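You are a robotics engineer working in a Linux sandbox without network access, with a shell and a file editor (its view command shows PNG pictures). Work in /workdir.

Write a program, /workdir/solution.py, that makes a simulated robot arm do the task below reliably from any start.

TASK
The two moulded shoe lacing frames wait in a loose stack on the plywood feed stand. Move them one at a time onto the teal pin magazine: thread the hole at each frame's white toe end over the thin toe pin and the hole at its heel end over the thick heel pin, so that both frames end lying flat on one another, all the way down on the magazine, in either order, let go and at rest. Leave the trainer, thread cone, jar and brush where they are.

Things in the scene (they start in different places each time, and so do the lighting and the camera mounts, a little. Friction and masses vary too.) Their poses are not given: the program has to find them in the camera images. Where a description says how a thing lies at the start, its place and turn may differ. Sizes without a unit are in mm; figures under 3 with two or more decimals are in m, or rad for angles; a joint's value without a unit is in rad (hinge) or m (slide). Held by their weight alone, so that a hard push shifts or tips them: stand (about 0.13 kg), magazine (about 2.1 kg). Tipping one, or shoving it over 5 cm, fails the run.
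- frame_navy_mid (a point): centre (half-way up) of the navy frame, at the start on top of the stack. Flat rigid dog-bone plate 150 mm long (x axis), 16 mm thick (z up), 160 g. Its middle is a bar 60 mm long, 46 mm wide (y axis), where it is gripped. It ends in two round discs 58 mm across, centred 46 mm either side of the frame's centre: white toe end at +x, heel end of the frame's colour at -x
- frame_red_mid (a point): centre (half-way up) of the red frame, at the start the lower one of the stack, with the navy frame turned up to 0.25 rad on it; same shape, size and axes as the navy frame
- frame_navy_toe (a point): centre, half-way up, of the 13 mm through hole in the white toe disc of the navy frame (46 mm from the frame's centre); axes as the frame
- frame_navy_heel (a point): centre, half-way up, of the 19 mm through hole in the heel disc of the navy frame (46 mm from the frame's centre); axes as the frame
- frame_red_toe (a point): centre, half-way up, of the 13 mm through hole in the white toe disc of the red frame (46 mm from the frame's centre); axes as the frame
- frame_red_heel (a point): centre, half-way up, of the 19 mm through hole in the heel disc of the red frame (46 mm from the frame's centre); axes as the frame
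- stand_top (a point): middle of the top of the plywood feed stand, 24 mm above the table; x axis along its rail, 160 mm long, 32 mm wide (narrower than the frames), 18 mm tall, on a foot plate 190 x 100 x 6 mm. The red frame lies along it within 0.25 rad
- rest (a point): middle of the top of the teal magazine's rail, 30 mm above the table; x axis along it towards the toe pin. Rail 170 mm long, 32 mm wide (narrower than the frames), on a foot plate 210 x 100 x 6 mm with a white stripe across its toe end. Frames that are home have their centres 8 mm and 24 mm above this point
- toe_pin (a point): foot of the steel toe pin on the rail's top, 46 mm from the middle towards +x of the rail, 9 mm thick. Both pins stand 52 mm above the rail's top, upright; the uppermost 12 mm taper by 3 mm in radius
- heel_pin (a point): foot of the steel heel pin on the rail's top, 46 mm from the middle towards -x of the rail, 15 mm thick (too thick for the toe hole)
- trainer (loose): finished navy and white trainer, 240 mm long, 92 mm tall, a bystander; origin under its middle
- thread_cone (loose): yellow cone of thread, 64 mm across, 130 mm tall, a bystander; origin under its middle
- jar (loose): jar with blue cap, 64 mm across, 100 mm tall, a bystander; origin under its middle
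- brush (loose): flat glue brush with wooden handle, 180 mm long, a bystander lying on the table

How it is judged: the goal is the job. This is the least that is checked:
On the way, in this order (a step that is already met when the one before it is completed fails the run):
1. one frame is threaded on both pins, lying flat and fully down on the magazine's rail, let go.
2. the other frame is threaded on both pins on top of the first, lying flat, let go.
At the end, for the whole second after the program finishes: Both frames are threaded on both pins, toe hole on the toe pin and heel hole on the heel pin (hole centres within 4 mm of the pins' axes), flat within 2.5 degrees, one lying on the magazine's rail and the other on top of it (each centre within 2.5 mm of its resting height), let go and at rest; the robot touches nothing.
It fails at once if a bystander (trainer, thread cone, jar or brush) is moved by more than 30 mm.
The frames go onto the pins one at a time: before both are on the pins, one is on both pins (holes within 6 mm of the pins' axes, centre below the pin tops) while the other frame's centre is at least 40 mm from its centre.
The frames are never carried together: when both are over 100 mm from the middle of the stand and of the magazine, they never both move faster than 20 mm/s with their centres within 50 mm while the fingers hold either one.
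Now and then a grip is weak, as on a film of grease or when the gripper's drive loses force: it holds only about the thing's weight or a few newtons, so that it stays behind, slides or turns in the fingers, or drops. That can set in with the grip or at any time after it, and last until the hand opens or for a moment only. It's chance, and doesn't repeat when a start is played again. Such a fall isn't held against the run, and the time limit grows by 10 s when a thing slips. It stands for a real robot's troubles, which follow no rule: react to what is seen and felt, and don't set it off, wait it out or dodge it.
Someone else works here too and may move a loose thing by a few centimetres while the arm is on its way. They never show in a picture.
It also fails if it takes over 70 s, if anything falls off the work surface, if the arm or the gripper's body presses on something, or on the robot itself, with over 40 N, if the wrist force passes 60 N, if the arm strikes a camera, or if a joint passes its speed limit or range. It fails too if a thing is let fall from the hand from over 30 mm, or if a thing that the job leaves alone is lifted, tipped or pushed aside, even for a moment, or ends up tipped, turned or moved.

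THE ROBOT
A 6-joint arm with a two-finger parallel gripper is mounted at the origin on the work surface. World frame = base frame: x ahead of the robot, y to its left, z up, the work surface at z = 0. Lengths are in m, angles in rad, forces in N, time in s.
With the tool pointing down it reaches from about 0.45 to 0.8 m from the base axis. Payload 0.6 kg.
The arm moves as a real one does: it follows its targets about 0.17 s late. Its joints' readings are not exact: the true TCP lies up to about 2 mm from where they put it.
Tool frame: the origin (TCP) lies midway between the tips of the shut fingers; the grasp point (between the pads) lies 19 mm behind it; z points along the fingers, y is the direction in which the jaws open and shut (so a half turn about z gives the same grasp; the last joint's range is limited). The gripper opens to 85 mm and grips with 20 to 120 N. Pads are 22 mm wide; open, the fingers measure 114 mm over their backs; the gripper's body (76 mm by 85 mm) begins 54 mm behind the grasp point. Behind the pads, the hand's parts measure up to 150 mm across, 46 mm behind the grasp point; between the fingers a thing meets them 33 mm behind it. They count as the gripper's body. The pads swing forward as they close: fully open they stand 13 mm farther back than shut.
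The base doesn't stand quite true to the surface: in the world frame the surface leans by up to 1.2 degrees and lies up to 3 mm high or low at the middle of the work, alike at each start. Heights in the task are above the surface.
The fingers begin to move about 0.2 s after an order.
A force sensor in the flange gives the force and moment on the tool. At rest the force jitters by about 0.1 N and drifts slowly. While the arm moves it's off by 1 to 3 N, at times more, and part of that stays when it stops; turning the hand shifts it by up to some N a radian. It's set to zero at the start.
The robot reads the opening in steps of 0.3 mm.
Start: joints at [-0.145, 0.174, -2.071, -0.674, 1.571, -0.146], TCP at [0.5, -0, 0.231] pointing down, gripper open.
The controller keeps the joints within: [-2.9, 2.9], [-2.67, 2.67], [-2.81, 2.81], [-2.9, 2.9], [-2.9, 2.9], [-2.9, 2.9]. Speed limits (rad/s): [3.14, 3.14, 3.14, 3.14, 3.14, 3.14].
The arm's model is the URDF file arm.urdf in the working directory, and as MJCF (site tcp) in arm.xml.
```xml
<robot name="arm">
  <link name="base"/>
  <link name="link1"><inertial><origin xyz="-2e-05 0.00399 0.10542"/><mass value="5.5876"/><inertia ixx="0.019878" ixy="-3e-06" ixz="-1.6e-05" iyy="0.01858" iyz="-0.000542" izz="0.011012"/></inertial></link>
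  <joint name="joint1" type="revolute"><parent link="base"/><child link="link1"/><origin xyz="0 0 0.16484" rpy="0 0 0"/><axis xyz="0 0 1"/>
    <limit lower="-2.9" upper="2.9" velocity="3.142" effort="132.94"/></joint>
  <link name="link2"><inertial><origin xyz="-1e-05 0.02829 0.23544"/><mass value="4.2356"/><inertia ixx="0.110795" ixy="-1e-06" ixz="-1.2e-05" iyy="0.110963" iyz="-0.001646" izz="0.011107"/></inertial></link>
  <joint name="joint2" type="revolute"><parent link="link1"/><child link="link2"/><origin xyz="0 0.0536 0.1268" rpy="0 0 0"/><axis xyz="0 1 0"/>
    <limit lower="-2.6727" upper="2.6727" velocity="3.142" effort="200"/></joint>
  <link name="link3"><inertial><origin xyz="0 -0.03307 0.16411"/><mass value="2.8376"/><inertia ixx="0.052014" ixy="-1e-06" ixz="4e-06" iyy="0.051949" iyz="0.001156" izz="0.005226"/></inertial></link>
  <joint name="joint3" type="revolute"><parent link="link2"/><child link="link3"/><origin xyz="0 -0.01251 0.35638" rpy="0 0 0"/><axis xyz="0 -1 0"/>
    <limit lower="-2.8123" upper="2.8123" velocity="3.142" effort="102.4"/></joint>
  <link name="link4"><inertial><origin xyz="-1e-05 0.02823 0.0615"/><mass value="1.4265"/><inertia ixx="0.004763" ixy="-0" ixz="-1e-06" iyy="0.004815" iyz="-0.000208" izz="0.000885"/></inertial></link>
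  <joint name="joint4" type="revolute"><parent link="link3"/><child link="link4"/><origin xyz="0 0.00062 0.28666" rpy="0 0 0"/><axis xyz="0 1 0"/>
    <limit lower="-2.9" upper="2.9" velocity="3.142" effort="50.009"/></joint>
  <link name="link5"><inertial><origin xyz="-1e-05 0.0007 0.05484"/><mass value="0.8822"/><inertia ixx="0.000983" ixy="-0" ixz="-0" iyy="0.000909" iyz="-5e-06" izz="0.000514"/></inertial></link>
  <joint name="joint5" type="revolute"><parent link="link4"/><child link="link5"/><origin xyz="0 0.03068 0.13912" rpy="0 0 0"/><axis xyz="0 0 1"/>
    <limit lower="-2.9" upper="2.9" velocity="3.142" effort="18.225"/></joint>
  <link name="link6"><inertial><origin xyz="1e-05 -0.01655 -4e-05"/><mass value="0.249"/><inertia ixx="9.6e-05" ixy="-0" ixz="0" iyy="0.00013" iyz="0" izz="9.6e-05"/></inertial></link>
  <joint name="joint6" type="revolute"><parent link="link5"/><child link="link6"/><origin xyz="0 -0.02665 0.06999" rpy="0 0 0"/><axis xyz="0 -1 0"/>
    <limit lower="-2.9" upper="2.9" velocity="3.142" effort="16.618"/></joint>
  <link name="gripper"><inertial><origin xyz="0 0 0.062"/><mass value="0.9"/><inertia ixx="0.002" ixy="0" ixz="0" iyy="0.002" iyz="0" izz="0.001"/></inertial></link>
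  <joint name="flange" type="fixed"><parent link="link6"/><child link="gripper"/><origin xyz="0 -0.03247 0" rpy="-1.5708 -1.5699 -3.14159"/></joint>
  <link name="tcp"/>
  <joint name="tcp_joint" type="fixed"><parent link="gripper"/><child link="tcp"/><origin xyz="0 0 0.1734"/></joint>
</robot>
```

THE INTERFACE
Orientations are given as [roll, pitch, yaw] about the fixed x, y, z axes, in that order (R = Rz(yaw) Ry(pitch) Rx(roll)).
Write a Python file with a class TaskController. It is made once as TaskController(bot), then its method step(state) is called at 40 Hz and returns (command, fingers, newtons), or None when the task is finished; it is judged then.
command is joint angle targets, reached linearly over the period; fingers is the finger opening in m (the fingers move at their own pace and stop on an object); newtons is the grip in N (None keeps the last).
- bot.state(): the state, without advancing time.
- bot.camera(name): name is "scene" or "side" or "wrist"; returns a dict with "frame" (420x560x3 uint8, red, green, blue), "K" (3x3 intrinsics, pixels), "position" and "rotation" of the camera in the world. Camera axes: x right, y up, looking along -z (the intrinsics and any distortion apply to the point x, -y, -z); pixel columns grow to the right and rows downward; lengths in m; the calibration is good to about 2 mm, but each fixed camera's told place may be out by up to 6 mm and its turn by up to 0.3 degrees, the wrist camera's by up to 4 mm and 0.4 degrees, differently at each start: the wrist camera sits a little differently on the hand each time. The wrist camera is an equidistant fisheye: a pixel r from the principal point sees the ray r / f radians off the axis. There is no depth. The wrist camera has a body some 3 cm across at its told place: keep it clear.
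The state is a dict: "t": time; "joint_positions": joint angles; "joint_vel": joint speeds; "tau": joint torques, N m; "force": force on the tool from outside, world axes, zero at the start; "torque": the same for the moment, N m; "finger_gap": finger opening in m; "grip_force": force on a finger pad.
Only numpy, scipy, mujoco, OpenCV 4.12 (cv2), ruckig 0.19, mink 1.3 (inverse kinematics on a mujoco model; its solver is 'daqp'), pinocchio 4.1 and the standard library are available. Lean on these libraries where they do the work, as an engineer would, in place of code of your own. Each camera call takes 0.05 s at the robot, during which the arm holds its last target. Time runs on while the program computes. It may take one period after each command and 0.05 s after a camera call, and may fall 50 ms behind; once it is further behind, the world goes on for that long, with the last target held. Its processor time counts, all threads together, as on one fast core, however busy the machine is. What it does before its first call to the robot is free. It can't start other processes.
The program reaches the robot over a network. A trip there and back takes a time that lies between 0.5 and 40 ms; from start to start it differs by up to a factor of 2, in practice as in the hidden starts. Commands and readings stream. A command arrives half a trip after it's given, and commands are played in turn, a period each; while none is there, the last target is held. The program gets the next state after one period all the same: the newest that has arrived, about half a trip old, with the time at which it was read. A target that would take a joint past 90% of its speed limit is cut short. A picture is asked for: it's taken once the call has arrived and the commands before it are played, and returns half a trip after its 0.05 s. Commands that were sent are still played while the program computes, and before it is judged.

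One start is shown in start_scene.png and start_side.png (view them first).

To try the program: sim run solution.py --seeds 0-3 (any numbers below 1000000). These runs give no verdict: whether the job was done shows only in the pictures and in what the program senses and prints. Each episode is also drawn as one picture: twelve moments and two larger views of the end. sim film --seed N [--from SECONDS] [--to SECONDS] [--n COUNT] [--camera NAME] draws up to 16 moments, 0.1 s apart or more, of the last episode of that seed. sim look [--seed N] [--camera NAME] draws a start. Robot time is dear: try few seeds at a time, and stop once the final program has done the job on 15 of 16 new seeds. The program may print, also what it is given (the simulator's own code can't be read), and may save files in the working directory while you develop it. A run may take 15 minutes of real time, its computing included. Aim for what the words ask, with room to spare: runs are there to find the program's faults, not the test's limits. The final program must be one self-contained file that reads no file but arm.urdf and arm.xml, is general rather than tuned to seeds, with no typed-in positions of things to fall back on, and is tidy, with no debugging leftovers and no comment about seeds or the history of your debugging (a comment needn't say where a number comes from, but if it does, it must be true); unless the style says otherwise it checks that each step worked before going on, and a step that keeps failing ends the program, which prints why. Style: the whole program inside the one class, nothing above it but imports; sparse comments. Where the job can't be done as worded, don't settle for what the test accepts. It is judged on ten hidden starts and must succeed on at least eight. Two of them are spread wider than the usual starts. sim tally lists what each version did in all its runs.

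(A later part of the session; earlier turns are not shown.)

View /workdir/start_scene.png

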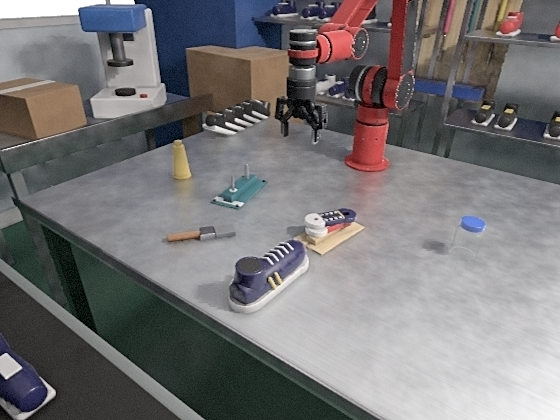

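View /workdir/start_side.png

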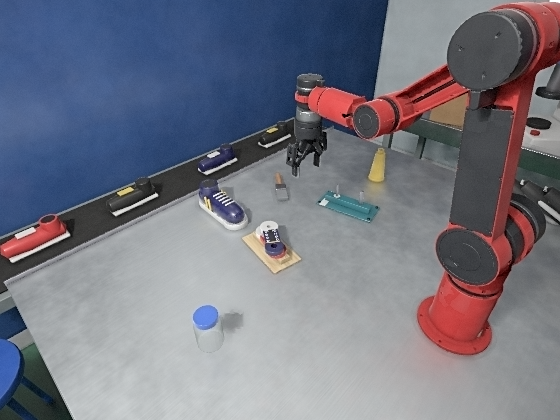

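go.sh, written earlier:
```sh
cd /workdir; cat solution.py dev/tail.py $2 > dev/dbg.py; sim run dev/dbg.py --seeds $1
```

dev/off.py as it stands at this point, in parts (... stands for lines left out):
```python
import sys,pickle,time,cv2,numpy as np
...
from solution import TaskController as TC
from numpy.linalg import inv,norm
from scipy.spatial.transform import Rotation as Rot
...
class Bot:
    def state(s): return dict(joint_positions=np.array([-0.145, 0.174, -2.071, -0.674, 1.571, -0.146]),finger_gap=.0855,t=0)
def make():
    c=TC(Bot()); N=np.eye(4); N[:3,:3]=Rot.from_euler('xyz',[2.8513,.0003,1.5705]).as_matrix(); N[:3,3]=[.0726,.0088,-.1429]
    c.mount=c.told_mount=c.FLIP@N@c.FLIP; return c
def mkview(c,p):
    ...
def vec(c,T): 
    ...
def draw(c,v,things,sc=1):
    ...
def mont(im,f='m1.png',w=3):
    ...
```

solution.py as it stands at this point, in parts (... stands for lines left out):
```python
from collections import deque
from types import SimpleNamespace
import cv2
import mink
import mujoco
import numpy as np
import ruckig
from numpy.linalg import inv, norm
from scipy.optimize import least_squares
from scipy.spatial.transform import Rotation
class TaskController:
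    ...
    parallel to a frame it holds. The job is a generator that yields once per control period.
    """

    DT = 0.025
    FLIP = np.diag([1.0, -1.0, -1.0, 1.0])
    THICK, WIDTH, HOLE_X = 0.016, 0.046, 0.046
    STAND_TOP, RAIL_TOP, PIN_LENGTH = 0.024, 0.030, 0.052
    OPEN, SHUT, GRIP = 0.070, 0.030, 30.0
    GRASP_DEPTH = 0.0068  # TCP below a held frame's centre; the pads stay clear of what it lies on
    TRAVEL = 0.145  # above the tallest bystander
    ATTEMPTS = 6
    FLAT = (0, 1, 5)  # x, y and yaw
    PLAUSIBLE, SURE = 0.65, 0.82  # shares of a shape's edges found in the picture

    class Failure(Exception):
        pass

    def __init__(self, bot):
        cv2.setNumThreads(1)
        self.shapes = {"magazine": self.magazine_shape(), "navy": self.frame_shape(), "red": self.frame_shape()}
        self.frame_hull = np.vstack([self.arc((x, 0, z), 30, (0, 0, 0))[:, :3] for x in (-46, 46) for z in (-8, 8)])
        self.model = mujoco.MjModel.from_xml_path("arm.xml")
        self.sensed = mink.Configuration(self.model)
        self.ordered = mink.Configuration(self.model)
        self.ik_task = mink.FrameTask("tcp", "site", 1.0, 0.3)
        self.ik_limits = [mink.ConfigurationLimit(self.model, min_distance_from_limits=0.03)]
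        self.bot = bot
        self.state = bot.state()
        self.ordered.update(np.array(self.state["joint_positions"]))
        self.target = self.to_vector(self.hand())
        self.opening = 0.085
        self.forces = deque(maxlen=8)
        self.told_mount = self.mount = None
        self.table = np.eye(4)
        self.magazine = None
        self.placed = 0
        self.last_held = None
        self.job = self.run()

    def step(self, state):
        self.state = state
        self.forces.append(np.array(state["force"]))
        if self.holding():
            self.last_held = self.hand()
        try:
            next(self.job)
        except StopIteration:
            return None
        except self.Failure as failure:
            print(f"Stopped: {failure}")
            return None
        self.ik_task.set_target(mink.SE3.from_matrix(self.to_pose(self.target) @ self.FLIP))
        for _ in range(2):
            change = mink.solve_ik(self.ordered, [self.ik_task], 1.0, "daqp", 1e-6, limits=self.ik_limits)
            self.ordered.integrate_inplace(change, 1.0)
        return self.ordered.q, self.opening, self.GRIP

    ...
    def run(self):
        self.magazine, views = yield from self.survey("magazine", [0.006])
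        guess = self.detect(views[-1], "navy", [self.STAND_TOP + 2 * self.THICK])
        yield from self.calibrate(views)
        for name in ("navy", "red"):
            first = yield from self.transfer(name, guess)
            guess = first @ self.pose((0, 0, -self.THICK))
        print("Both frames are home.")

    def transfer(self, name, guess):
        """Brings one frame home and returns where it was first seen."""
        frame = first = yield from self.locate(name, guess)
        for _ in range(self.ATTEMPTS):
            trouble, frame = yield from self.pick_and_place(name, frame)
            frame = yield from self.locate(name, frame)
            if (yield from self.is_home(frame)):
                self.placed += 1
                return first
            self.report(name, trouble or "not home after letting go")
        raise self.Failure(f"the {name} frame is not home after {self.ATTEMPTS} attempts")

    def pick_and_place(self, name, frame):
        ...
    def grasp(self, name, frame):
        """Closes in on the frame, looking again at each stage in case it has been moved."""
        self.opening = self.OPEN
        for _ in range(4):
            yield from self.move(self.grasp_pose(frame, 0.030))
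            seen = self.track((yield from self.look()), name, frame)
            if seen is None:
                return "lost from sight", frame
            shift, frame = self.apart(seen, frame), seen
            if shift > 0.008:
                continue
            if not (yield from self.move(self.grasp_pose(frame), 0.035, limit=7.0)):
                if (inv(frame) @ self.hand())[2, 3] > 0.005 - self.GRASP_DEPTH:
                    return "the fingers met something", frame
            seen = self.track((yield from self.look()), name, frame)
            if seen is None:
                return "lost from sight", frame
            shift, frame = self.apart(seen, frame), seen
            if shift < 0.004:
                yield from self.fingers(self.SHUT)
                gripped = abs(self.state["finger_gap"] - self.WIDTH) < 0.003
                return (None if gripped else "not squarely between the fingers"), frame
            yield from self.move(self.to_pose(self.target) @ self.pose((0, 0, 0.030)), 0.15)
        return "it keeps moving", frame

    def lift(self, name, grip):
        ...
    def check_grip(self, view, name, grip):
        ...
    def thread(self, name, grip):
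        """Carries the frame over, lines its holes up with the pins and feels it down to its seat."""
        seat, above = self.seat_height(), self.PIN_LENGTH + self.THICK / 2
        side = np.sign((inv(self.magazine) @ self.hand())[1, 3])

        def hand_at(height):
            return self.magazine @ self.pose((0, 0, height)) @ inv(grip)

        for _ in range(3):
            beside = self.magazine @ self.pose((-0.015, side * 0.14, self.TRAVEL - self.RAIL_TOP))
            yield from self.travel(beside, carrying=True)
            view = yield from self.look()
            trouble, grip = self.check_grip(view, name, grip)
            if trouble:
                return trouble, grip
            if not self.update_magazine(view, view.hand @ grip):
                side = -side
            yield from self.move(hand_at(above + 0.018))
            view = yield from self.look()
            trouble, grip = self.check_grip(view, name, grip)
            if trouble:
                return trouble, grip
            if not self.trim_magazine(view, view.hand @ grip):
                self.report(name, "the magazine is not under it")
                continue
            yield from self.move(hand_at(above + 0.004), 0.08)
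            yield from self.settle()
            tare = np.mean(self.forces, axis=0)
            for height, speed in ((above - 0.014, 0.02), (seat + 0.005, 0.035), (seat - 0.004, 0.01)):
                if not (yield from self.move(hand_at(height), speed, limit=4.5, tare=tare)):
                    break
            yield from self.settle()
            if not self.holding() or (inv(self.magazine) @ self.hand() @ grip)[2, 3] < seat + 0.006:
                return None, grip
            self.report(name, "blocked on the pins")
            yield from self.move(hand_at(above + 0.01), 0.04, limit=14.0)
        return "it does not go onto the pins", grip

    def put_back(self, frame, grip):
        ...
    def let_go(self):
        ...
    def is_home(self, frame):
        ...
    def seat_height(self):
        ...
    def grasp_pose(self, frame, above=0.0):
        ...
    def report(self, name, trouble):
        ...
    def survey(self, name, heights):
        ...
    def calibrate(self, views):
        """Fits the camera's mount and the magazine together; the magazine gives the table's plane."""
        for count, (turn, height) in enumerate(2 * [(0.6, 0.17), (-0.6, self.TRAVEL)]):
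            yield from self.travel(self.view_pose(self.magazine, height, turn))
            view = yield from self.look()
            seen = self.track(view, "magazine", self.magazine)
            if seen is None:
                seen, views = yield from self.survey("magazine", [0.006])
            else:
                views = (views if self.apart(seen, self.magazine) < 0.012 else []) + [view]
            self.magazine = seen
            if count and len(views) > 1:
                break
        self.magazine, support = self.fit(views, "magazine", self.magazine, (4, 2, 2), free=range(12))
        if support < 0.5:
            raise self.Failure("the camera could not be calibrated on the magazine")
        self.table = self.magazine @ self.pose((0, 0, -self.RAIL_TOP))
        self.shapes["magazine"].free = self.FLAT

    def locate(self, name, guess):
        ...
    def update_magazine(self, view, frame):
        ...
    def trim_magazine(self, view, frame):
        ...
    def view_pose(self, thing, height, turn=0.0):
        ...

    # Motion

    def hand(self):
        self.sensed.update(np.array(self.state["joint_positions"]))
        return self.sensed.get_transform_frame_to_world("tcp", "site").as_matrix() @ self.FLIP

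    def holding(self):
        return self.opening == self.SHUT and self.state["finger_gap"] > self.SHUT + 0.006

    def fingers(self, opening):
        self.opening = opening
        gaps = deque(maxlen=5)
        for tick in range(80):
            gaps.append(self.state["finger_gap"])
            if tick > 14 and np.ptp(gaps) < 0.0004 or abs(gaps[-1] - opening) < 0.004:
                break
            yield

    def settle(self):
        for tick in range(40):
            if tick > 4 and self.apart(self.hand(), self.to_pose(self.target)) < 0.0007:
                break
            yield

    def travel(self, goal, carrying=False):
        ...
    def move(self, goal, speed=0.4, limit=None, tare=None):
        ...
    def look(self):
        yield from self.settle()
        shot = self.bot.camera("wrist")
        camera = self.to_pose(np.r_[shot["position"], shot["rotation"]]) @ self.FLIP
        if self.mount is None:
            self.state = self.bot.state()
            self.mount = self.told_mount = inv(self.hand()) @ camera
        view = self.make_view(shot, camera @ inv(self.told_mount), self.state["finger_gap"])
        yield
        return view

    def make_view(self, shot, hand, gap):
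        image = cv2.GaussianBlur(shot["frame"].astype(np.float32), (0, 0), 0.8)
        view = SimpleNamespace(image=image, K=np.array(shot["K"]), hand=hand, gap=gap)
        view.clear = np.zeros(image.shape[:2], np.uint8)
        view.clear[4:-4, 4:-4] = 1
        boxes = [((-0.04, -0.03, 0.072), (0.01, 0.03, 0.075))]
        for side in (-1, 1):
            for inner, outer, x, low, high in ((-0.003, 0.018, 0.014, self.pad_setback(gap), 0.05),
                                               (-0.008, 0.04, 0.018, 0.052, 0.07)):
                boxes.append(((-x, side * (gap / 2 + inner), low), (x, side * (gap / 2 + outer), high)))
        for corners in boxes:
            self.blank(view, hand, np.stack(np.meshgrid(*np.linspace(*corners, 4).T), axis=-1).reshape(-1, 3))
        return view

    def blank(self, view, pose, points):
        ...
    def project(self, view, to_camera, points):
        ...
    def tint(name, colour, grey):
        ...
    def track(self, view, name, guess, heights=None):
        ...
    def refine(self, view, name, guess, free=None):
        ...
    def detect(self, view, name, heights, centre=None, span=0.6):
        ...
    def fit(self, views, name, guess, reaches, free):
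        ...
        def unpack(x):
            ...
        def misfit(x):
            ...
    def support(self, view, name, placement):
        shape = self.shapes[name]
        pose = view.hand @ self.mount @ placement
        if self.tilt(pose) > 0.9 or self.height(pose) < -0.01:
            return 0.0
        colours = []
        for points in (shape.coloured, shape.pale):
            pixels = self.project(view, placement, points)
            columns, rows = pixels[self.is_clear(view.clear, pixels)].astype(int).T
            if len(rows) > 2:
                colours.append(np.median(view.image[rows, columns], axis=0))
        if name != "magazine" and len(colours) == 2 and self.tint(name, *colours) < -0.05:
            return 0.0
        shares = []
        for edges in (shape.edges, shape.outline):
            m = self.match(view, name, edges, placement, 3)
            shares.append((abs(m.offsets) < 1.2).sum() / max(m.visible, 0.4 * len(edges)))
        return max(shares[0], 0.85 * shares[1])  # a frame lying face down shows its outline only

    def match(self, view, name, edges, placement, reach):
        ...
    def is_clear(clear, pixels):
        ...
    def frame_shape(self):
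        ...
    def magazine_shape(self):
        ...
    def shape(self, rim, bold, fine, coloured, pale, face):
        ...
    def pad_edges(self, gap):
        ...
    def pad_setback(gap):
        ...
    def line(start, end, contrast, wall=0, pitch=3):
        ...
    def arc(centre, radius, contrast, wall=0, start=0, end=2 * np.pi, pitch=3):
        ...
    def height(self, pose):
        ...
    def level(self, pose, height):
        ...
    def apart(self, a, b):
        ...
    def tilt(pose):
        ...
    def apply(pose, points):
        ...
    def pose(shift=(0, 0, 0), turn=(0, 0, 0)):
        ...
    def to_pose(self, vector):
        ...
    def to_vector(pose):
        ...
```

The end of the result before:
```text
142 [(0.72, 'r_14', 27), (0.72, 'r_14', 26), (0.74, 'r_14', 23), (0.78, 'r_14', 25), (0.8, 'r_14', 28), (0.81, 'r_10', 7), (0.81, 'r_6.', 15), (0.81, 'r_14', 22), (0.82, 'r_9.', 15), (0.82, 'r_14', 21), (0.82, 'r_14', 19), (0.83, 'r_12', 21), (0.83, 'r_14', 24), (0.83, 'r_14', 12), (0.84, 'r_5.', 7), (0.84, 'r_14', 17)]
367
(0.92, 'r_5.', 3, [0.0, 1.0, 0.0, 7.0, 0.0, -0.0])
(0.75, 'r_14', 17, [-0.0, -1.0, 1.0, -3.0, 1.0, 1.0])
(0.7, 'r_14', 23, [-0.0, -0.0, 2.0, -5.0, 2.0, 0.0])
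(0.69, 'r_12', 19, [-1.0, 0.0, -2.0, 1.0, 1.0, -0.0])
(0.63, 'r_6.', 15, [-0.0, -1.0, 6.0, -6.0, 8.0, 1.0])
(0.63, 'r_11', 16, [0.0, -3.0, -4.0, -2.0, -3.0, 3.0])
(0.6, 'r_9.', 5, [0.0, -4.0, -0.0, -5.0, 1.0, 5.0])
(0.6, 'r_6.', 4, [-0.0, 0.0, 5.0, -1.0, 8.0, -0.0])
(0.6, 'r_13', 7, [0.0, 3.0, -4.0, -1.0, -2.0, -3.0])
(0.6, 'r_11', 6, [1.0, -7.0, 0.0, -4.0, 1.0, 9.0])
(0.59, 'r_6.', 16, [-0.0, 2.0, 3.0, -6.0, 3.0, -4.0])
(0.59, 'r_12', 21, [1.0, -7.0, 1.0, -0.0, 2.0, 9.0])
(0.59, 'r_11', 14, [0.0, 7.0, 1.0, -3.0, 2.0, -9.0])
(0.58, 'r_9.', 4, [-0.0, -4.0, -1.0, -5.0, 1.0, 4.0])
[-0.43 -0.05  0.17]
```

```bash
cd /workdir; cat > dev/t5.py <<'E'
import sys,glob; sys.path.insert(0,'dev')
from off import *
c=make(); rng=np.random.default_rng(0); n_ok=0;n=0;TT=[]
for f in ['data/r_%d.pkl'%i for i in (4,5,6,9,10,11,12,13,14)]:
  pics,log,fits=pickle.load(open(f,'rb')); navy=[(i,T) for i,nm,g,T in fits if nm=='navy']
  red_side=[i for i,nm,g,T in fits if nm=='magazine' and i>navy[-1][0]+2][0]
  for i,T in ((navy[0][0],navy[0][1]),(navy[0][0],navy[0][1]),(red_side,navy[-1][1]),(red_side,navy[-1][1])):
    p=pics[i]; c.mount=p['mount']; c.table=np.eye(4); v=mkview(c,p)
    if i==red_side: r=np.array([np.sign((inv(T)@v.hand)[1,3])*rng.uniform(.2,.55),rng.normal()*.12,0])
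    else: a=rng.uniform(0,6.28); r=rng.uniform(.15,.5)*np.array([np.cos(a),np.sin(a),0])
    G=c.level(T,rng.uniform(.02,.05))@c.pose(turn=r); v.hand=G@inv(T)@v.hand
    t=time.process_time(); R=c.track(v,'navy',c.level(G,.14)@c.pose((.02,.02,0)),[.018,.042,.065]); t=time.process_time()-t; TT.append(t)
    ok=R is not None and c.apart(R,G)<.006; n+=1; n_ok+=ok
    if not ok: print(f,i,np.degrees(r),None if R is None else vec(c,inv(G)@R))
print(n_ok,n,np.mean(TT),np.max(TT))
E
OMP_NUM_THREADS=1 python dev/t5.py
```

```text
36 36 0.6140778348888887 1.4693831240000002
```

```bash
cd /workdir; sed -i 's/PLAUSIBLE, SURE = 0.65, 0.82/PLAUSIBLE, SURE = 0.65, 0.77/' solution.py
sed "s/__PLAN__/[('y',.125),('down',.06)]/" dev/inject.tpl > dev/inj.py; sh dev/go.sh 11 dev/inj.py;  sed "s/__PLAN__/[('y',.03),('y',.08)]/" dev/inject.tpl > dev/inj.py; sh dev/go.sh 12 dev/inj.py
```

```text
seed 11: ran (50.1 s, 2.14 s of it while the program computed)
  peaks (forces smoothed over 0.04 s; joint_speed as a share of its limit): {'wrist_N': 12.15, 'joint_speed': 0.49}
  printed:
    4.3 #1 magazine [561.0, -218.1, 30.5, -0.3, -1.5, -21.1] hand [26.9, -0.1, -140.0, -0.3, -1.5, -34.6] 0.97 0.02
    6.1 #2 magazine [559.7, -213.1, 30.6, -0.9, -1.1, -21.2] hand [19.4, 1.8, -114.9, -0.9, -1.0, 34.2] 1.0 0.02
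       cal [563.8, -214.3, 31.0, -0.3, -1.3, -20.8] [-1.9, -3.5, -1.2, -0.0, -0.2, -0.5]
    8.1 #3 navy [558.7, 124.9, 42.3, -0.1, -0.9, -17.1] hand [28.8, 2.4, -99.7, 0.3, 0.4, 0.5] 0.92 0.02
    9.3 #4 navy [559.5, 124.6, 44.0, -0.5, -1.2, -17.1] hand [0.7, -0.2, -22.1, -0.4, -0.3, -0.0] 0.92 0.02
    10.5 #5 navy [559.6, 124.5, 44.1, -0.8, -1.2, -17.0] hand [0.2, -0.0, 6.3, -0.3, 0.1, 0.1] 0.9 0.02
    11.9 #6 grip [-0.0, 0.1, 6.3, 0.0, 0.1, 0.1] None 0.88 32
    14.3 #7 grip [-0.2, 0.1, 6.0, 0.0, 0.2, 0.1] None 0.86 32
    14.3 #7 magazine [564.5, -215.4, 31.0, -0.3, -1.3, -20.6] hand [16.1, -141.3, -115.1, -0.0, 0.0, 0.1] 0.96 0.01
       mag [564.5, -215.4, 31.0, -0.3, -1.3, -20.6] [-16.0, 141.4, 121.2, 0.0, 0.2, -0.0]
    14.5 s INJECT y 0.125
    15.8 #8 grip [-0.2, 0.1, 6.0, 0.0, 0.2, 0.1] slipped from the fingers 0.13 0
    18.1 #9 navy [585.2, -140.7, 9.1, -6.4, -0.4, -21.0] hand [19.1, 49.9, -136.6, -6.1, 0.9, -0.2] 0.9 0.57
    18.1 s, navy frame: slipped from the fingers
    20.1 #10 navy [586.3, -142.1, 11.5, -7.0, -1.1, -21.0] hand [1.3, -0.9, -21.4, -0.6, -0.6, -0.1] 0.92 0.02
    21.2 #11 navy [586.6, -142.0, 11.6, -6.9, -0.9, -21.1] hand [0.4, 0.1, 6.3, 0.0, 0.2, -0.1] 0.9 0.02
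    24.0 #12 grip [-0.8, -0.0, 4.9, -0.0, 0.8, -0.3] None 0.82 33
    25.7 #13 grip [-0.2, 0.1, 5.9, 0.0, 0.1, 0.2] None 0.85 33
    25.7 #13 magazine [564.6, -215.4, 31.0, -0.3, -1.3, -20.6] hand [15.0, -139.4, -115.2, 0.0, 0.0, 0.0] 0.89 0.01
       mag [564.6, -215.4, 31.0, -0.3, -1.3, -20.6] [-15.2, 139.5, 121.0, -0.0, 0.1, 0.2]
    27.2 #14 grip [0.3, 0.1, 6.6, 0.0, -0.2, 0.1] None 0.82 33
       trim [563.9, -214.5, 31.0, -0.3, -1.3, -20.6] True
    33.1 #15 navy [564.3, -214.6, 38.0, 0.7, -1.1, -20.6] hand [24.1, 0.2, -107.7, 1.0, 0.1, 0.0] 0.93 0.02
    33.3 #16 magazine [563.8, -214.3, 31.0, -0.3, -1.3, -20.8] hand [23.4, 0.3, -114.8, -0.0, -0.0, -0.2] 0.96 0.01
       mag [563.8, -214.3, 31.0, -0.3, -1.3, -20.8] [0.7, -0.1, 7.0, 1.0, 0.2, 0.2]
    35.3 #17 red [562.3, 126.4, 26.0, 0.6, -0.6, -22.0] hand [27.5, 3.0, -116.0, 0.8, 0.7, -4.9] 0.93 0.05
    36.6 #18 red [563.1, 126.1, 27.8, -0.6, -1.0, -22.0] hand [0.6, -0.1, -22.0, -1.2, -0.3, 0.1] 0.99 0.02
    37.8 #19 red [563.3, 126.1, 27.8, -1.1, -0.7, -22.0] hand [0.2, 0.1, 6.2, -0.4, 0.3, 0.0] 0.93 0.02
    39.2 #20 grip [-0.1, 0.1, 6.2, 0.0, 0.1, 0.0] None 0.9 33
    41.6 #21 grip [-0.1, 0.1, 6.2, -0.0, -0.1, -0.0] None 0.85 33
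    41.6 #21 magazine [564.4, -215.6, 31.0, -0.3, -1.3, -20.5] hand [16.1, -141.6, -115.1, -0.0, 0.0, 0.3] 0.99 0.02
       mag [564.4, -215.6, 31.0, -0.3, -1.3, -20.5] [-15.5, 141.7, 121.3, 0.0, -0.1, -0.3]
    43.1 #22 grip [0.3, 0.0, 6.8, -0.0, -0.4, -0.0] None 0.85 33
       trim [563.8, -214.7, 31.0, -0.3, -1.3, -20.5] True
    43.4 s INJECT down 0.06
    48.1 #23 red [562.3, -215.5, 53.7, -1.4, -1.0, -20.8] hand [23.9, -1.1, -91.8, -1.1, 0.3, -0.3] 0.95 0.51
    48.8 #24 magazine [563.8, -214.2, 31.0, -0.3, -1.3, -20.8] hand [24.1, 0.7, -115.1, 0.0, 0.0, -0.3] 0.98 0.01
       mag [563.8, -214.2, 31.0, -0.3, -1.3, -20.8] [-0.4, -1.8, 22.8, -1.1, 0.3, -0.0]
    Both frames are home.
    data/r_15.pkl
seed 11 drawn, picture: /workdir/pics/film_16_11.png
1 run
seed 12: ran (64.31 s, 6.35 s of it while the program computed)
  peaks (forces smoothed over 0.04 s; joint_speed as a share of its limit): {'wrist_N': 8.32, 'joint_speed': 0.54}
  printed:
    4.2 #1 magazine [439.5, 165.1, 26.0, 0.2, -0.8, -22.1] hand [25.5, -1.7, -144.6, 0.2, -0.8, -34.3] 0.99 0.02
    5.9 #2 magazine [439.1, 164.5, 26.2, -0.6, -1.0, -22.2] hand [25.3, -0.4, -118.8, -0.6, -1.0, 34.1] 0.98 0.02
       cal [438.5, 165.1, 23.0, -0.5, -1.2, -22.0] [-1.4, 0.3, 3.5, 0.1, 0.3, -0.0]
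    8.2 #3 navy [453.4, -306.2, 48.5, -0.2, -1.3, -30.6] hand [25.5, 4.2, -97.7, 0.1, -0.0, -0.4] 0.98 0.05
    9.4 #4 navy [453.6, -306.3, 48.9, -0.7, -1.3, -30.7] hand [-0.1, 0.2, -23.4, -0.5, 0.0, -0.1] 0.96 0.01
    10.7 #5 navy [453.8, -306.3, 49.1, -0.3, -1.2, -30.6] hand [0.2, 0.0, 6.4, 0.4, 0.1, 0.0] 0.95 0.02
    12.0 #6 grip [-0.1, -0.0, 6.5, 0.0, 0.3, 0.0] None 0.94 32
    14.7 #7 grip [0.1, -0.1, 6.7, 0.0, 0.1, 0.0] None 0.91 32
    14.7 #7 magazine [438.9, 165.9, 23.0, -0.6, -1.2, -22.0] hand [14.4, 141.1, -115.5, -0.0, 0.1, 0.1] 0.9 0.02
       mag [438.9, 165.9, 23.0, -0.6, -1.2, -22.0] [-14.5, -141.2, 122.2, 0.0, 0.1, -0.0]
    15.3 s INJECT y 0.03
    16.0 #8 grip [0.1, -0.1, 6.7, 0.0, 0.1, 0.0] slipped from the fingers 0.09 0
    17.8 #9 navy [400.8, 40.1, 2.5, -1.1, -0.6, -11.1] hand [36.0, -129.5, -136.8, -0.3, 0.4, 11.0] 0.75 1.43
    20.4 #10 navy [400.7, 41.2, 2.2, -1.1, -0.8, -11.0] hand [-25.4, -16.1, -136.7, -0.4, 0.3, 0.1] 0.81 0.01
    20.4 s, navy frame: slipped from the fingers
    21.9 #11 navy [401.5, 41.4, 2.7, -0.9, -1.1, -10.9] hand [0.2, 0.3, -23.1, 0.2, -0.2, 0.1] 0.8 0.02
    23.2 #12 navy [401.5, 41.6, 3.1, -0.3, -0.4, -11.0] hand [0.1, 0.2, 6.5, 0.6, 0.6, -0.1] 0.79 0.02
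    24.5 #13 grip [0.0, 0.0, 6.3, -0.0, 0.2, -0.2] None 0.75 34
    26.0 #14 grip [-0.2, -0.1, 5.5, -0.0, 1.4, -0.3] None 0.67 34
    26.0 #14 magazine [438.8, 165.9, 23.0, -0.5, -1.2, -22.0] hand [15.4, 140.2, -114.7, 0.0, -0.0, -0.0] 0.9 0.02
       mag [438.8, 165.9, 23.0, -0.5, -1.2, -22.0] [-15.4, -140.3, 120.2, -0.0, 1.4, -0.3]
    27.4 #15 grip [0.1, -0.0, 6.5, 0.0, 0.1, -0.1] None 0.78 34
       trim [438.9, 165.4, 23.0, -0.5, -1.2, -22.0] True
    33.3 #16 navy [439.4, 165.2, 31.0, -0.9, -0.8, -22.0] hand [24.6, -0.5, -106.6, -0.3, 0.3, 0.1] 0.76 1.41
    34.9 #17 magazine [438.6, 165.0, 23.0, -0.6, -1.2, -22.0] hand [23.5, -1.4, -115.1, 0.0, 0.0, 0.0] 1.0 0.01
       mag [438.6, 165.0, 23.0, -0.6, -1.2, -22.0] [0.7, 0.5, 8.0, -0.3, 0.3, 0.0]
    37.1 #18 red [456.3, -307.4, 31.9, -1.4, -1.0, -29.6] hand [27.9, -0.1, -114.3, -1.0, 0.2, 0.9] 0.93 0.02
    38.4 #19 red [456.5, -307.4, 32.6, -0.5, -1.0, -29.7] hand [-0.1, 0.3, -23.1, 0.9, 0.1, -0.1] 0.97 0.02
    39.6 #20 red [456.6, -307.5, 32.8, -1.1, -0.7, -29.5] hand [0.2, -0.1, 6.5, -0.5, 0.3, 0.2] 0.94 0.02
    41.0 #21 grip [0.0, -0.1, 6.8, -0.0, 0.1, -0.0] None 0.97 32
    43.8 #22 grip [0.1, -0.0, 7.0, -0.0, -0.0, -0.0] None 0.9 32
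    43.8 #22 magazine [438.9, 166.4, 23.0, -0.5, -1.2, -22.2] hand [14.1, 141.6, -115.5, -0.0, 0.1, -0.1] 0.92 0.02
       mag [438.9, 166.4, 23.0, -0.5, -1.2, -22.2] [-13.8, -141.7, 122.5, 0.0, -0.1, 0.1]
    44.1 s INJECT y 0.08
    45.0 #23 grip [0.1, -0.0, 7.0, -0.0, -0.0, -0.0] slipped from the fingers 0.21 0
    46.8 #24 red [380.8, 25.3, 1.2, 0.5, 0.0, 7.3] hand [23.8, -147.2, -138.1, 1.6, 0.8, 29.3] 0.74 1.62
    49.6 #25 red [380.7, 26.7, 0.8, 0.1, -0.2, 7.7] hand [-50.1, 5.3, -137.7, 1.2, 0.6, 0.5] 0.82 0.02
    49.6 s, red frame: slipped from the fingers
    51.2 #26 red [382.0, 27.1, 2.6, -1.7, -0.4, 7.6] hand [0.8, 0.3, -21.8, -1.7, -0.2, -0.2] 0.77 0.04
    52.4 #27 red [382.0, 27.0, 2.8, -2.2, -0.1, 7.5] hand [0.1, -0.1, 6.5, -0.6, 0.3, -0.0] 0.75 1.08
    54.6 #28 grip [-0.1, -0.2, 6.5, 0.0, 0.6, -0.0] None 0.77 33
    56.2 #29 grip [-0.1, -0.2, 5.6, -0.0, 1.3, -0.3] None 0.68 33
    56.2 #29 magazine [438.9, 166.4, 23.0, -0.5, -1.2, -22.1] hand [15.4, 140.2, -114.7, 0.0, -0.0, 0.1] 0.94 0.01
       mag [438.9, 166.4, 23.0, -0.5, -1.2, -22.1] [-15.6, -140.3, 120.4, -0.0, 1.3, -0.4]
    57.5 #30 grip [0.1, -0.2, 6.4, -0.0, 0.3, -0.1] None 0.77 33
       trim [439.0, 165.4, 23.0, -0.5, -1.2, -22.1] True
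    62.8 #31 red [439.1, 165.6, 46.6, -1.1, -0.9, -22.1] hand [24.8, -0.4, -91.0, -0.5, 0.2, -0.0] 0.81 0.02
    63.0 #32 magazine [438.6, 165.1, 23.0, -0.6, -1.2, -22.0] hand [23.9, -1.0, -115.0, 0.0, -0.0, 0.1] 1.0 0.01
       mag [438.6, 165.1, 23.0, -0.6, -1.2, -22.0] [0.7, 0.4, 23.6, -0.6, 0.2, -0.1]
    Both frames are home.
    data/r_16.pkl
seed 12 drawn, picture: /workdir/pics/film_17_12.png
1 run
```

```bash
cd /workdir; python - <<'E'
s=open('solution.py').read()
def rep(a,b,n=1):
    global s
    assert s.count(a)==n,a
    s=s.replace(a,b)
def between(a,b,new):
    global s
    i=s.index(a); j=s.index(b,i); s=s[:i]+new+s[j:]
rep("0.070, 0.030, 30.0","0.064, 0.030, 30.0")
rep("TRAVEL = 0.145","TRAVEL = 0.150")
rep("(0.6, 0.17)","(0.6, 0.175)")
rep("0.85 * shares[1]","0.92 * shares[1]")
rep("        self.told_mount = self.mount = None\n","        self.mount = self.told_mount = inv(self.hand()) @ self.told_pose(bot.camera(\"wrist\"))\n")
between("        camera = self.to_pose(np.r_","    def make_view",'''        view = self.make_view(shot, self.told_pose(shot) @ inv(self.told_mount), self.state["finger_gap"])
        yield
        return view

    def told_pose(self, shot):
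        return self.to_pose(np.r_[shot["position"], shot["rotation"]]) @ self.FLIP

''')
between("        try:\n            next(self.job)","    # The job",'''        try:
            next(self.job)
            return self.joint_targets(), self.opening, self.GRIP
        except StopIteration:
            print("Both frames are home.")
        except self.Failure as failure:
            print(f"Stopped: {failure}")
        return None

''')
rep('''        print("Both frames are home.")

    def transfer''','''
    def transfer''')
rep('''    def holding(self):''','''    def joint_targets(self):
        self.ik_task.set_target(mink.SE3.from_matrix(self.to_pose(self.target) @ self.FLIP))
        for _ in range(2):
            change = mink.solve_ik(self.ordered, [self.ik_task], 1.0, "daqp", 1e-6, limits=self.ik_limits)
            self.ordered.integrate_inplace(change, 1.0)
        if norm(self.ik_task.compute_error(self.ordered)) > 0.01:
            raise self.Failure("a pose that is needed is out of the arm's reach")
        return self.ordered.q

    def holding(self):''')
between("        gaps = deque(maxlen=5)","    def settle",'''        start, gaps = self.state["finger_gap"], deque(maxlen=5)
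        for _ in range(80):
            gaps.append(self.state["finger_gap"])
            stalled = abs(gaps[-1] - start) > 0.002 and np.ptp(gaps) < 0.0004
            if stalled or abs(gaps[-1] - opening) < 0.003:
                break
            yield

''')
rep('''            yield from self.move(self.grasp_pose(frame, 0.030))
''','''            if not (yield from self.move(self.grasp_pose(frame, 0.030), 0.15, limit=12.0)):
                return "the hand met something", frame
''')
rep('''            if not (yield from self.move(self.grasp_pose(frame), 0.035, limit=7.0)):
                if (inv(frame) @ self.hand())[2, 3] > 0.005 - self.GRASP_DEPTH:
                    return "the fingers met something", frame
''','''            free = yield from self.move(self.grasp_pose(frame), 0.035, limit=7.0)
            if not free and self.apart(self.hand(), self.grasp_pose(frame)) > 0.005:
                return "the fingers met something", frame
''')
rep("side = np.sign((inv(self.magazine) @ self.hand())[1, 3])","side = np.copysign(1, (inv(self.magazine) @ self.hand())[1, 3])")
open('solution.py','w').write(s)
s=open('dev/off.py').read()
rep("def make():","    def camera(s,n): return dict(position=np.zeros(3),rotation=np.zeros(3))\ndef make():")
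open('dev/off.py','w').write(s)
E
awk 'length>120{print FILENAME": "FNR": "length}' solution.py; sed -n 1,480p solution.py
cat > dev/t6.py <<'E'
import sys,glob; sys.path.insert(0,'dev')
from off import *
c=make(); rng=np.random.default_rng(0); c.shapes['magazine'].free=c.FLAT; n=ok=0
for f in ['data/r_%d.pkl'%i for i in (9,10,11,12,13,15,16)]:
  pics,log,fits=pickle.load(open(f,'rb')); red=False
  for i,nm,g,T in fits:
    red|=nm=='red'; p=pics[i]
    if nm!='magazine' or p['st']['finger_gap']>.05: continue
    c.mount=p['mount']; c.table=p['table']; c.placed=int(red)
    for _ in range(2):
        v=mkview(c,p); a=rng.uniform(0,6.28); c.magazine=T@c.pose(rng.uniform(.012,.04)*np.array([np.cos(a),np.sin(a),0]),(0,0,rng.normal()*.1))
        r=c.update_magazine(v,v.hand@c.pose((0,0,.0065))); n+=1; good=r and c.apart(c.magazine,T)<.0015; ok+=good
        if not good: print(f,i,r,vec(c,inv(T)@c.magazine))
print(ok,n)
E
OMP_NUM_THREADS=1 python dev/t6.py
```

```text
solution.py: 292: 127
solution.py: 348: 121
solution.py: 499: 126
solution.py: 570: 121
from collections import deque
from types import SimpleNamespace

import cv2
import mink
import mujoco
import numpy as np
import ruckig
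from numpy.linalg import inv, norm
from scipy.optimize import least_squares
from scipy.spatial.transform import Rotation


class TaskController:
    """Threads two lacing frames onto the pin magazine, guided by the wrist camera and the force sensor.

    Poses are 4x4 matrices. The "hand" pose is the TCP's with z turned up, so that it is
    parallel to a frame it holds. The job is a generator that yields once per control period.
    """

    DT = 0.025
    FLIP = np.diag([1.0, -1.0, -1.0, 1.0])
    THICK, WIDTH, HOLE_X = 0.016, 0.046, 0.046
    STAND_TOP, RAIL_TOP, PIN_LENGTH = 0.024, 0.030, 0.052
    OPEN, SHUT, GRIP = 0.064, 0.030, 30.0
    GRASP_DEPTH = 0.0068  # TCP below a held frame's centre; the pads stay clear of what it lies on
    TRAVEL = 0.150  # above the tallest bystander
    ATTEMPTS = 6
    FLAT = (0, 1, 5)  # x, y and yaw
    PLAUSIBLE, SURE = 0.65, 0.77  # shares of a shape's edges found in the picture

    class Failure(Exception):
        pass

    def __init__(self, bot):
        cv2.setNumThreads(1)
        self.shapes = {"magazine": self.magazine_shape(), "navy": self.frame_shape(), "red": self.frame_shape()}
        self.frame_hull = np.vstack([self.arc((x, 0, z), 30, (0, 0, 0))[:, :3] for x in (-46, 46) for z in (-8, 8)])
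        self.model = mujoco.MjModel.from_xml_path("arm.xml")
        self.sensed = mink.Configuration(self.model)
        self.ordered = mink.Configuration(self.model)
        self.ik_task = mink.FrameTask("tcp", "site", 1.0, 0.3)
        self.ik_limits = [mink.ConfigurationLimit(self.model, min_distance_from_limits=0.03)]
        self.bot = bot
        self.state = bot.state()
        self.ordered.update(np.array(self.state["joint_positions"]))
        self.target = self.to_vector(self.hand())
        self.opening = 0.085
        self.forces = deque(maxlen=8)
        self.mount = self.told_mount = inv(self.hand()) @ self.told_pose(bot.camera("wrist"))
        self.table = np.eye(4)
        self.magazine = None
        self.placed = 0
        self.last_held = None
        self.job = self.run()

    def step(self, state):
        self.state = state
        self.forces.append(np.array(state["force"]))
        if self.holding():
            self.last_held = self.hand()
        try:
            next(self.job)
            return self.joint_targets(), self.opening, self.GRIP
        except StopIteration:
            print("Both frames are home.")
        except self.Failure as failure:
            print(f"Stopped: {failure}")
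        return None

    # The job

    def run(self):
        self.magazine, views = yield from self.survey("magazine", [0.006])
        guess = self.detect(views[-1], "navy", [self.STAND_TOP + 2 * self.THICK])
        yield from self.calibrate(views)
        for name in ("navy", "red"):
            first = yield from self.transfer(name, guess)
            guess = first @ self.pose((0, 0, -self.THICK))

    def transfer(self, name, guess):
        """Brings one frame home and returns where it was first seen."""
        frame = first = yield from self.locate(name, guess)
        for _ in range(self.ATTEMPTS):
            trouble, frame = yield from self.pick_and_place(name, frame)
            frame = yield from self.locate(name, frame)
            if (yield from self.is_home(frame)):
                self.placed += 1
                return first
            self.report(name, trouble or "not home after letting go")
        raise self.Failure(f"the {name} frame is not home after {self.ATTEMPTS} attempts")

    def pick_and_place(self, name, frame):
        """Ends with an empty hand. Returns the trouble met, if any, and where to look for the frame."""
        trouble, frame = yield from self.grasp(name, frame)
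        if trouble:
            yield from self.let_go()
            return trouble, frame
        grip = self.pose((inv(self.hand()) @ frame)[:3, 3] * [1, 0, 1])
        trouble, grip = yield from self.lift(name, grip)
        if not trouble:
            trouble, grip = yield from self.thread(name, grip)
        if trouble and self.holding():
            yield from self.put_back(frame, grip)
        frame = self.last_held @ grip
        yield from self.let_go()
        return trouble, frame

    def grasp(self, name, frame):
        """Closes in on the frame, looking again at each stage in case it has been moved."""
        self.opening = self.OPEN
        for _ in range(4):
            if not (yield from self.move(self.grasp_pose(frame, 0.030), 0.15, limit=12.0)):
                return "the hand met something", frame
            seen = self.track((yield from self.look()), name, frame)
            if seen is None:
                return "lost from sight", frame
            shift, frame = self.apart(seen, frame), seen
            if shift > 0.008:
                continue
            free = yield from self.move(self.grasp_pose(frame), 0.035, limit=7.0)
            if not free and self.apart(self.hand(), self.grasp_pose(frame)) > 0.005:
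                return "the fingers met something", frame
            seen = self.track((yield from self.look()), name, frame)
            if seen is None:
                return "lost from sight", frame
            shift, frame = self.apart(seen, frame), seen
            if shift < 0.004:
                yield from self.fingers(self.SHUT)
                gripped = abs(self.state["finger_gap"] - self.WIDTH) < 0.003
                return (None if gripped else "not squarely between the fingers"), frame
            yield from self.move(self.to_pose(self.target) @ self.pose((0, 0, 0.030)), 0.15)
        return "it keeps moving", frame

    def lift(self, name, grip):
        """Raises and levels the frame just clear of things, so that a poor grip can be mended on the spot."""
        hand = self.to_pose(self.target)
        height = self.height(hand) + 0.020 + 0.075 * np.sin(self.tilt(inv(self.table) @ hand))
        if norm(hand[:2, 3] - self.magazine[:2, 3]) < 0.1:
            height = max(height, self.RAIL_TOP + self.PIN_LENGTH + 0.010)
        if not (yield from self.move(self.level(hand, height), 0.05, limit=14.0)):
            return ("caught on something" if self.holding() else "stayed behind"), grip
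        trouble, grip = self.check_grip((yield from self.look()), name, grip)
        if not trouble and (grip[2, 3] < self.GRASP_DEPTH - 0.005 or self.state["grip_force"] < self.GRIP / 2):
            trouble = "held too weakly"
        return trouble, grip

    def check_grip(self, view, name, grip):
        """Measures the frame's pose in the hand."""
        if not self.holding():
            return "slipped from the fingers", grip
        seen, support = self.refine(view, name, view.hand @ grip, free=(0, 1, 2, 4, 5))
        if support < self.PLAUSIBLE:
            return "out of place in the fingers", grip
        grip = inv(view.hand) @ seen
        return ("turned in the fingers" if self.tilt(grip) > 0.17 else None), grip

    def thread(self, name, grip):
        """Carries the frame over, lines its holes up with the pins and feels it down to its seat."""
        seat, above = self.seat_height(), self.PIN_LENGTH + self.THICK / 2
        side = np.copysign(1, (inv(self.magazine) @ self.hand())[1, 3])

        def hand_at(height):
            return self.magazine @ self.pose((0, 0, height)) @ inv(grip)

        for _ in range(3):
            beside = self.magazine @ self.pose((-0.015, side * 0.14, self.TRAVEL - self.RAIL_TOP))
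            yield from self.travel(beside, carrying=True)
            view = yield from self.look()
            trouble, grip = self.check_grip(view, name, grip)
            if trouble:
                return trouble, grip
            if not self.update_magazine(view, view.hand @ grip):
                side = -side
            yield from self.move(hand_at(above + 0.018))
            view = yield from self.look()
            trouble, grip = self.check_grip(view, name, grip)
            if trouble:
                return trouble, grip
            if not self.trim_magazine(view, view.hand @ grip):
                self.report(name, "the magazine is not under it")
                continue
            yield from self.move(hand_at(above + 0.004), 0.08)
            yield from self.settle()
            tare = np.mean(self.forces, axis=0)
            for height, speed in ((above - 0.014, 0.02), (seat + 0.005, 0.035), (seat - 0.004, 0.01)):
                if not (yield from self.move(hand_at(height), speed, limit=4.5, tare=tare)):
                    break
            yield from self.settle()
            if not self.holding() or (inv(self.magazine) @ self.hand() @ grip)[2, 3] < seat + 0.006:
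                return None, grip
            self.report(name, "blocked on the pins")
            yield from self.move(hand_at(above + 0.01), 0.04, limit=14.0)
        return "it does not go onto the pins", grip

    def put_back(self, frame, grip):
        """Sets a badly held frame down where it was picked up."""
        goal = frame @ inv(grip)
        if self.tilt(goal) > 0.5:
            goal = self.grasp_pose(frame)
        if norm(self.hand()[:2, 3] - goal[:2, 3]) > 0.03:
            yield from self.travel(self.pose((0, 0, max(self.TRAVEL - self.height(goal), 0))) @ goal, carrying=True)
            yield from self.settle()
            if self.holding():
                yield from self.move(self.pose((0, 0, 0.012)) @ goal, 0.06, limit=6.0)
        if self.holding():
            yield from self.move(goal, 0.025, limit=10.0)
            yield from self.settle()

    def let_go(self):
        yield from self.fingers(self.OPEN)
        if self.height(self.hand()) < self.TRAVEL - 0.03:
            yield from self.move(self.to_pose(self.target) @ self.pose((0, 0, 0.025)), 0.15)

    def is_home(self, frame):
        if norm(frame[:2, 3] - self.magazine[:2, 3]) > 0.06:
            return False
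        self.update_magazine((yield from self.look()), frame)
        on_rail = inv(self.magazine) @ frame
        holes = np.array([[self.HOLE_X, 0, 0], [-self.HOLE_X, 0, 0]])
        off = self.apply(on_rail, holes) - holes - [0, 0, self.seat_height()]
        return norm(off[:, :2], axis=1).max() < 0.004 and abs(off[:, 2]).max() < 0.004

    def seat_height(self):
        return (self.placed + 0.5) * self.THICK

    def grasp_pose(self, frame, above=0.0):
        return frame @ self.pose((0, 0, above - self.GRASP_DEPTH))

    def report(self, name, trouble):
        print(f"{self.state['t']:.1f} s, {name} frame: {trouble}")

    # Finding things

    def survey(self, name, heights):
        """Sweeps the arm's reach from high up."""
        for bearing in (0.0, 0.55, -0.55):
            yield from self.travel(self.pose(turn=(0, 0, bearing)) @ self.pose((0.5, 0, 0.38), (0, -0.1, 0)))
            view = yield from self.look()
            found = self.detect(view, name, heights)
            if found is not None:
                return found, [view]
        raise self.Failure(f"cannot find the {name}" + ("" if name == "magazine" else " frame"))

    def calibrate(self, views):
        """Fits the camera's mount and the magazine together; the magazine gives the table's plane."""
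        for count, (turn, height) in enumerate(2 * [(0.6, 0.175), (-0.6, self.TRAVEL)]):
            yield from self.travel(self.view_pose(self.magazine, height, turn))
            view = yield from self.look()
            seen = self.track(view, "magazine", self.magazine)
            if seen is None:
                seen, views = yield from self.survey("magazine", [0.006])
            else:
                views = (views if self.apart(seen, self.magazine) < 0.012 else []) + [view]
            self.magazine = seen
            if count and len(views) > 1:
                break
        self.magazine, support = self.fit(views, "magazine", self.magazine, (4, 2, 2), free=range(12))
        if support < 0.5:
            raise self.Failure("the camera could not be calibrated on the magazine")
        self.table = self.magazine @ self.pose((0, 0, -self.RAIL_TOP))
        self.shapes["magazine"].free = self.FLAT

    def locate(self, name, guess):
        """Measures a frame from straight above, searching ever wider if it is not at the guess."""
        levels = [0.018, 0.042, 0.065]
        for _ in range(3):
            if guess is None:
                guess, _ = yield from self.survey(name, levels)
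            yield from self.travel(self.view_pose(guess, self.TRAVEL))
            view = yield from self.look()
            seen = self.track(view, name, guess, levels)
            if seen is not None and norm(seen[:2, 3] - guess[:2, 3]) < 0.05:
                return seen
            guess = seen
        raise self.Failure(f"cannot get a clear view of the {name} frame")

    def update_magazine(self, view, frame):
        self.blank(view, frame, self.frame_hull)
        seen = self.track(view, "magazine", self.magazine)
        if seen is not None:
            self.magazine = seen
        return seen is not None

    def trim_magazine(self, view, frame):
        """Corrects the magazine's place by its toe end, the part that shows past a frame held over it."""
        self.blank(view, frame, self.frame_hull)
        pose, _ = self.fit([view], "magazine", self.magazine, (5, 3, 2), free=(0, 1))
        m = self.match(view, "magazine", self.shapes["magazine"].edges, inv(view.hand @ self.mount) @ pose, 3)
        lengthwise = abs(m.normals[:, 0]) > abs(m.normals[:, 1])
        close = abs(m.offsets) < 1.2
        if close.sum() < self.PLAUSIBLE * m.visible or sum(close & lengthwise) < 10 or self.apart(pose, self.magazine) > 0.003:
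            return False
        self.magazine = pose
        return True

    def view_pose(self, thing, height, turn=0.0):
        pose = self.level(thing, height) @ self.pose(turn=(0, 0, turn)) @ self.pose((-0.025, 0, 0))
        radius = norm(pose[:2, 3])
        pose[:2, 3] *= np.clip(radius, 0.43, 0.78) / radius
        return pose

    # Motion

    def hand(self):
        self.sensed.update(np.array(self.state["joint_positions"]))
        return self.sensed.get_transform_frame_to_world("tcp", "site").as_matrix() @ self.FLIP

    def joint_targets(self):
        self.ik_task.set_target(mink.SE3.from_matrix(self.to_pose(self.target) @ self.FLIP))
        for _ in range(2):
            change = mink.solve_ik(self.ordered, [self.ik_task], 1.0, "daqp", 1e-6, limits=self.ik_limits)
            self.ordered.integrate_inplace(change, 1.0)
        if norm(self.ik_task.compute_error(self.ordered)) > 0.01:
            raise self.Failure("a pose that is needed is out of the arm's reach")
        return self.ordered.q

    def holding(self):
        return self.opening == self.SHUT and self.state["finger_gap"] > self.SHUT + 0.006

    def fingers(self, opening):
        self.opening = opening
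        start, gaps = self.state["finger_gap"], deque(maxlen=5)
        for _ in range(80):
            gaps.append(self.state["finger_gap"])
            stalled = abs(gaps[-1] - start) > 0.002 and np.ptp(gaps) < 0.0004
            if stalled or abs(gaps[-1] - opening) < 0.003:
                break
            yield

    def settle(self):
        for tick in range(40):
            if tick > 4 and self.apart(self.hand(), self.to_pose(self.target)) < 0.0007:
                break
            yield

    def travel(self, goal, carrying=False):
        """Goes up, across and down, clear of the pins and the bystanders."""
        here = self.to_pose(self.target)
        if self.height(here) < self.TRAVEL - 0.01 and norm(here[:2, 3] - goal[:2, 3]) > 0.035:
            yield from self.move(self.pose((self.TRAVEL - self.height(here)) * self.table[:3, 2]) @ here)
        if self.height(goal) < self.TRAVEL - 0.01 and (self.holding() or not carrying):
            yield from self.move(self.pose((self.TRAVEL - self.height(goal)) * self.table[:3, 2]) @ goal)
        if self.holding() or not carrying:
            yield from self.move(goal)

    def move(self, goal, speed=0.4, limit=None, tare=None):
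        """Moves in a straight line. Given a force limit, it stops at contact or on losing its load and returns False."""
        order = ruckig.InputParameter(6)
        order.current_position = list(self.target)
        order.target_position = list(self.to_vector(goal))
        order.max_velocity = [speed] * 3 + [1.5] * 3
        order.max_acceleration = [1.0] * 3 + [4.0] * 3
        order.max_jerk = [8.0] * 3 + [30.0] * 3
        order.synchronization = ruckig.Synchronization.Phase
        path = ruckig.Trajectory(6)
        ruckig.Ruckig(6).calculate(order, path)
        tare = np.mean(self.forces, axis=0) if tare is None else tare
        loaded = self.holding()
        for t in np.arange(self.DT, path.duration + self.DT, self.DT):
            if limit and (norm(np.mean(list(self.forces)[-2:], axis=0) - tare) > limit or loaded != self.holding()):
                self.target = self.to_vector(self.hand())
                return False
            self.target = np.array(path.at_time(min(t, path.duration))[0])
            yield
        return True

    # Vision

    def look(self):
        yield from self.settle()
        shot = self.bot.camera("wrist")
        view = self.make_view(shot, self.told_pose(shot) @ inv(self.told_mount), self.state["finger_gap"])
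        yield
        return view

    def told_pose(self, shot):
        return self.to_pose(np.r_[shot["position"], shot["rotation"]]) @ self.FLIP

    def make_view(self, shot, hand, gap):
        image = cv2.GaussianBlur(shot["frame"].astype(np.float32), (0, 0), 0.8)
        view = SimpleNamespace(image=image, K=np.array(shot["K"]), hand=hand, gap=gap)
        view.clear = np.zeros(image.shape[:2], np.uint8)
        view.clear[4:-4, 4:-4] = 1
        boxes = [((-0.04, -0.03, 0.072), (0.01, 0.03, 0.075))]
        for side in (-1, 1):
            for inner, outer, x, low, high in ((-0.003, 0.018, 0.014, self.pad_setback(gap), 0.05),
                                               (-0.008, 0.04, 0.018, 0.052, 0.07)):
                boxes.append(((-x, side * (gap / 2 + inner), low), (x, side * (gap / 2 + outer), high)))
        for corners in boxes:
            self.blank(view, hand, np.stack(np.meshgrid(*np.linspace(*corners, 4).T), axis=-1).reshape(-1, 3))
        return view

    def blank(self, view, pose, points):
        """Marks the part of the view that a convex body hides."""
        pixels = self.project(view, inv(view.hand @ self.mount) @ pose, points)
        cv2.fillConvexPoly(view.clear, cv2.convexHull(np.rint(pixels).astype(np.int32)), 0)

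    def project(self, view, to_camera, points):
        p = self.apply(to_camera, points)
        r = np.hypot(p[..., 0], p[..., 1]) + 1e-12
        return p[..., :2] * (view.K[0, 0] * np.arctan2(r, p[..., 2]) / r)[..., None] + view.K[:2, 2]

    @staticmethod
    def tint(name, colour, grey):
        """How far a colour leans from grey towards the thing's own."""
        r, g, b = np.moveaxis(np.log((colour + 4) / (grey + 4)), -1, 0)
        return {"magazine": np.minimum(g - r, b - r) - 2 * np.maximum(b - g - 0.15, 0),
                "navy": b - np.maximum(r, g),
                "red": np.minimum(r - b, r + b - 2 * g)}[name]

    def track(self, view, name, guess, heights=None):
        """Refines a guess, or else searches around it. Returns None if the thing is not seen."""
        pose, support = self.refine(view, name, guess)
        if support < self.SURE:
            top = self.height(guess) + self.shapes[name].face
            found = self.detect(view, name, heights or [top], guess[:2, 3], 0.22 if heights else 0.17)
            if found is not None:
                pose, support = max((pose, support), self.refine(view, name, found), key=lambda fit: fit[1])
        return pose if support > self.PLAUSIBLE else None

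    def refine(self, view, name, guess, free=None):
        """Tries ever bolder fits until one is confirmed."""
        best, free = (guess, 0.0), free or self.shapes[name].free
        for reaches, first_free in (((), ()), ((10, 6), self.FLAT), ((12, 8, 5), free)):
            start = self.fit([view], name, guess, reaches, first_free)[0] if reaches else guess
            best = max(best, self.fit([view], name, start, (4, 3, 2, 2), free), key=lambda fit: fit[1])
            if best[1] > self.SURE:
                break
        return best

    def detect(self, view, name, heights, centre=None, span=0.6):
        """Matches edge directions and colour in maps of the view at given heights, then fits the best places."""
        shape, cell = self.shapes[name], 0.0025
        centre = view.hand[:2, 3] + [0.08, 0] if centre is None else centre
        xs = centre[0] + np.arange(-min(span, 0.35), min(span, 0.35), cell)
        ys = centre[1] + np.arange(-span, span, cell)
        grey = np.median(view.image[:260:8, ::8], axis=(0, 1))
        candidates = []
        for height in heights:
            grid = np.stack([*np.meshgrid(xs, ys), np.zeros((len(ys), len(xs)))], axis=-1)
            grid[..., 2] = height - self.apply(inv(self.table), grid)[..., 2]
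            pixels = self.project(view, inv(view.hand @ self.mount), grid).astype(np.float32)
            top = cv2.remap(view.image, pixels, None, cv2.INTER_LINEAR)
            tint = np.clip((self.tint(name, top, grey) - 0.02) / 0.12, 0, 1)
            gradient = cv2.Sobel(top ** 0.5, -1, 1, 0) + 1j * cv2.Sobel(top ** 0.5, -1, 0, 1)
            doubled = (gradient ** 2).sum(-1) / ((abs(gradient) ** 2).sum(-1) + 20)
            features = np.dstack([doubled.real, doubled.imag, tint]).astype(np.float32)
            features *= cv2.remap(view.clear, pixels, None, cv2.INTER_NEAREST)[..., None]
            features = cv2.GaussianBlur(features, (0, 0), 0.8)
            for yaw, template in shape.templates:
                _, score, _, (i, j) = cv2.minMaxLoc(cv2.matchTemplate(features, template, cv2.TM_CCORR))
                middle = grid[j + len(template) // 2, i + len(template) // 2]
                pose = self.level(self.pose(middle, (0, 0, yaw)), height - shape.face)
                candidates.append((score, pose))
        ranked = []
        for _, pose in sorted(candidates, key=lambda c: -c[0]):
            if len(ranked) < 4 and all(self.apart(pose, other) > 0.015 for other in ranked):
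                ranked.append(pose)
        tilts = [(0, 0, 0)] if name == "magazine" else [(0, 0, 0), (0, 0.3, 0), (0, -0.3, 0), (0.4, 0, 0), (-0.4, 0, 0)]
        best, best_support = None, self.PLAUSIBLE
        for start in (pose @ self.pose(turn=tilt) for tilt in tilts for pose in ranked[:2 if any(tilt) else 4]):
            pose, support = self.refine(view, name, start)
            if support > best_support:
                best, best_support = pose, support
            if best_support > self.SURE:
                break
        return best

    def fit(self, views, name, guess, reaches, free):
        """Fits a shape's edges to the views. Returns its pose and the share of its edges confirmed.

        The unknowns that may be free are the shape's shift and turn (0 to 5) and the camera's (6 to 11).
        """
        shape, free = self.shapes[name], list(free)
        calibrate = max(free) > 5
        spread = np.array([20, 20, 8, 60, 60, 200, 3, 3, 3, 4, 4, 4])[free]

        def unpack(x):
            full = np.zeros(12)
38 38
```

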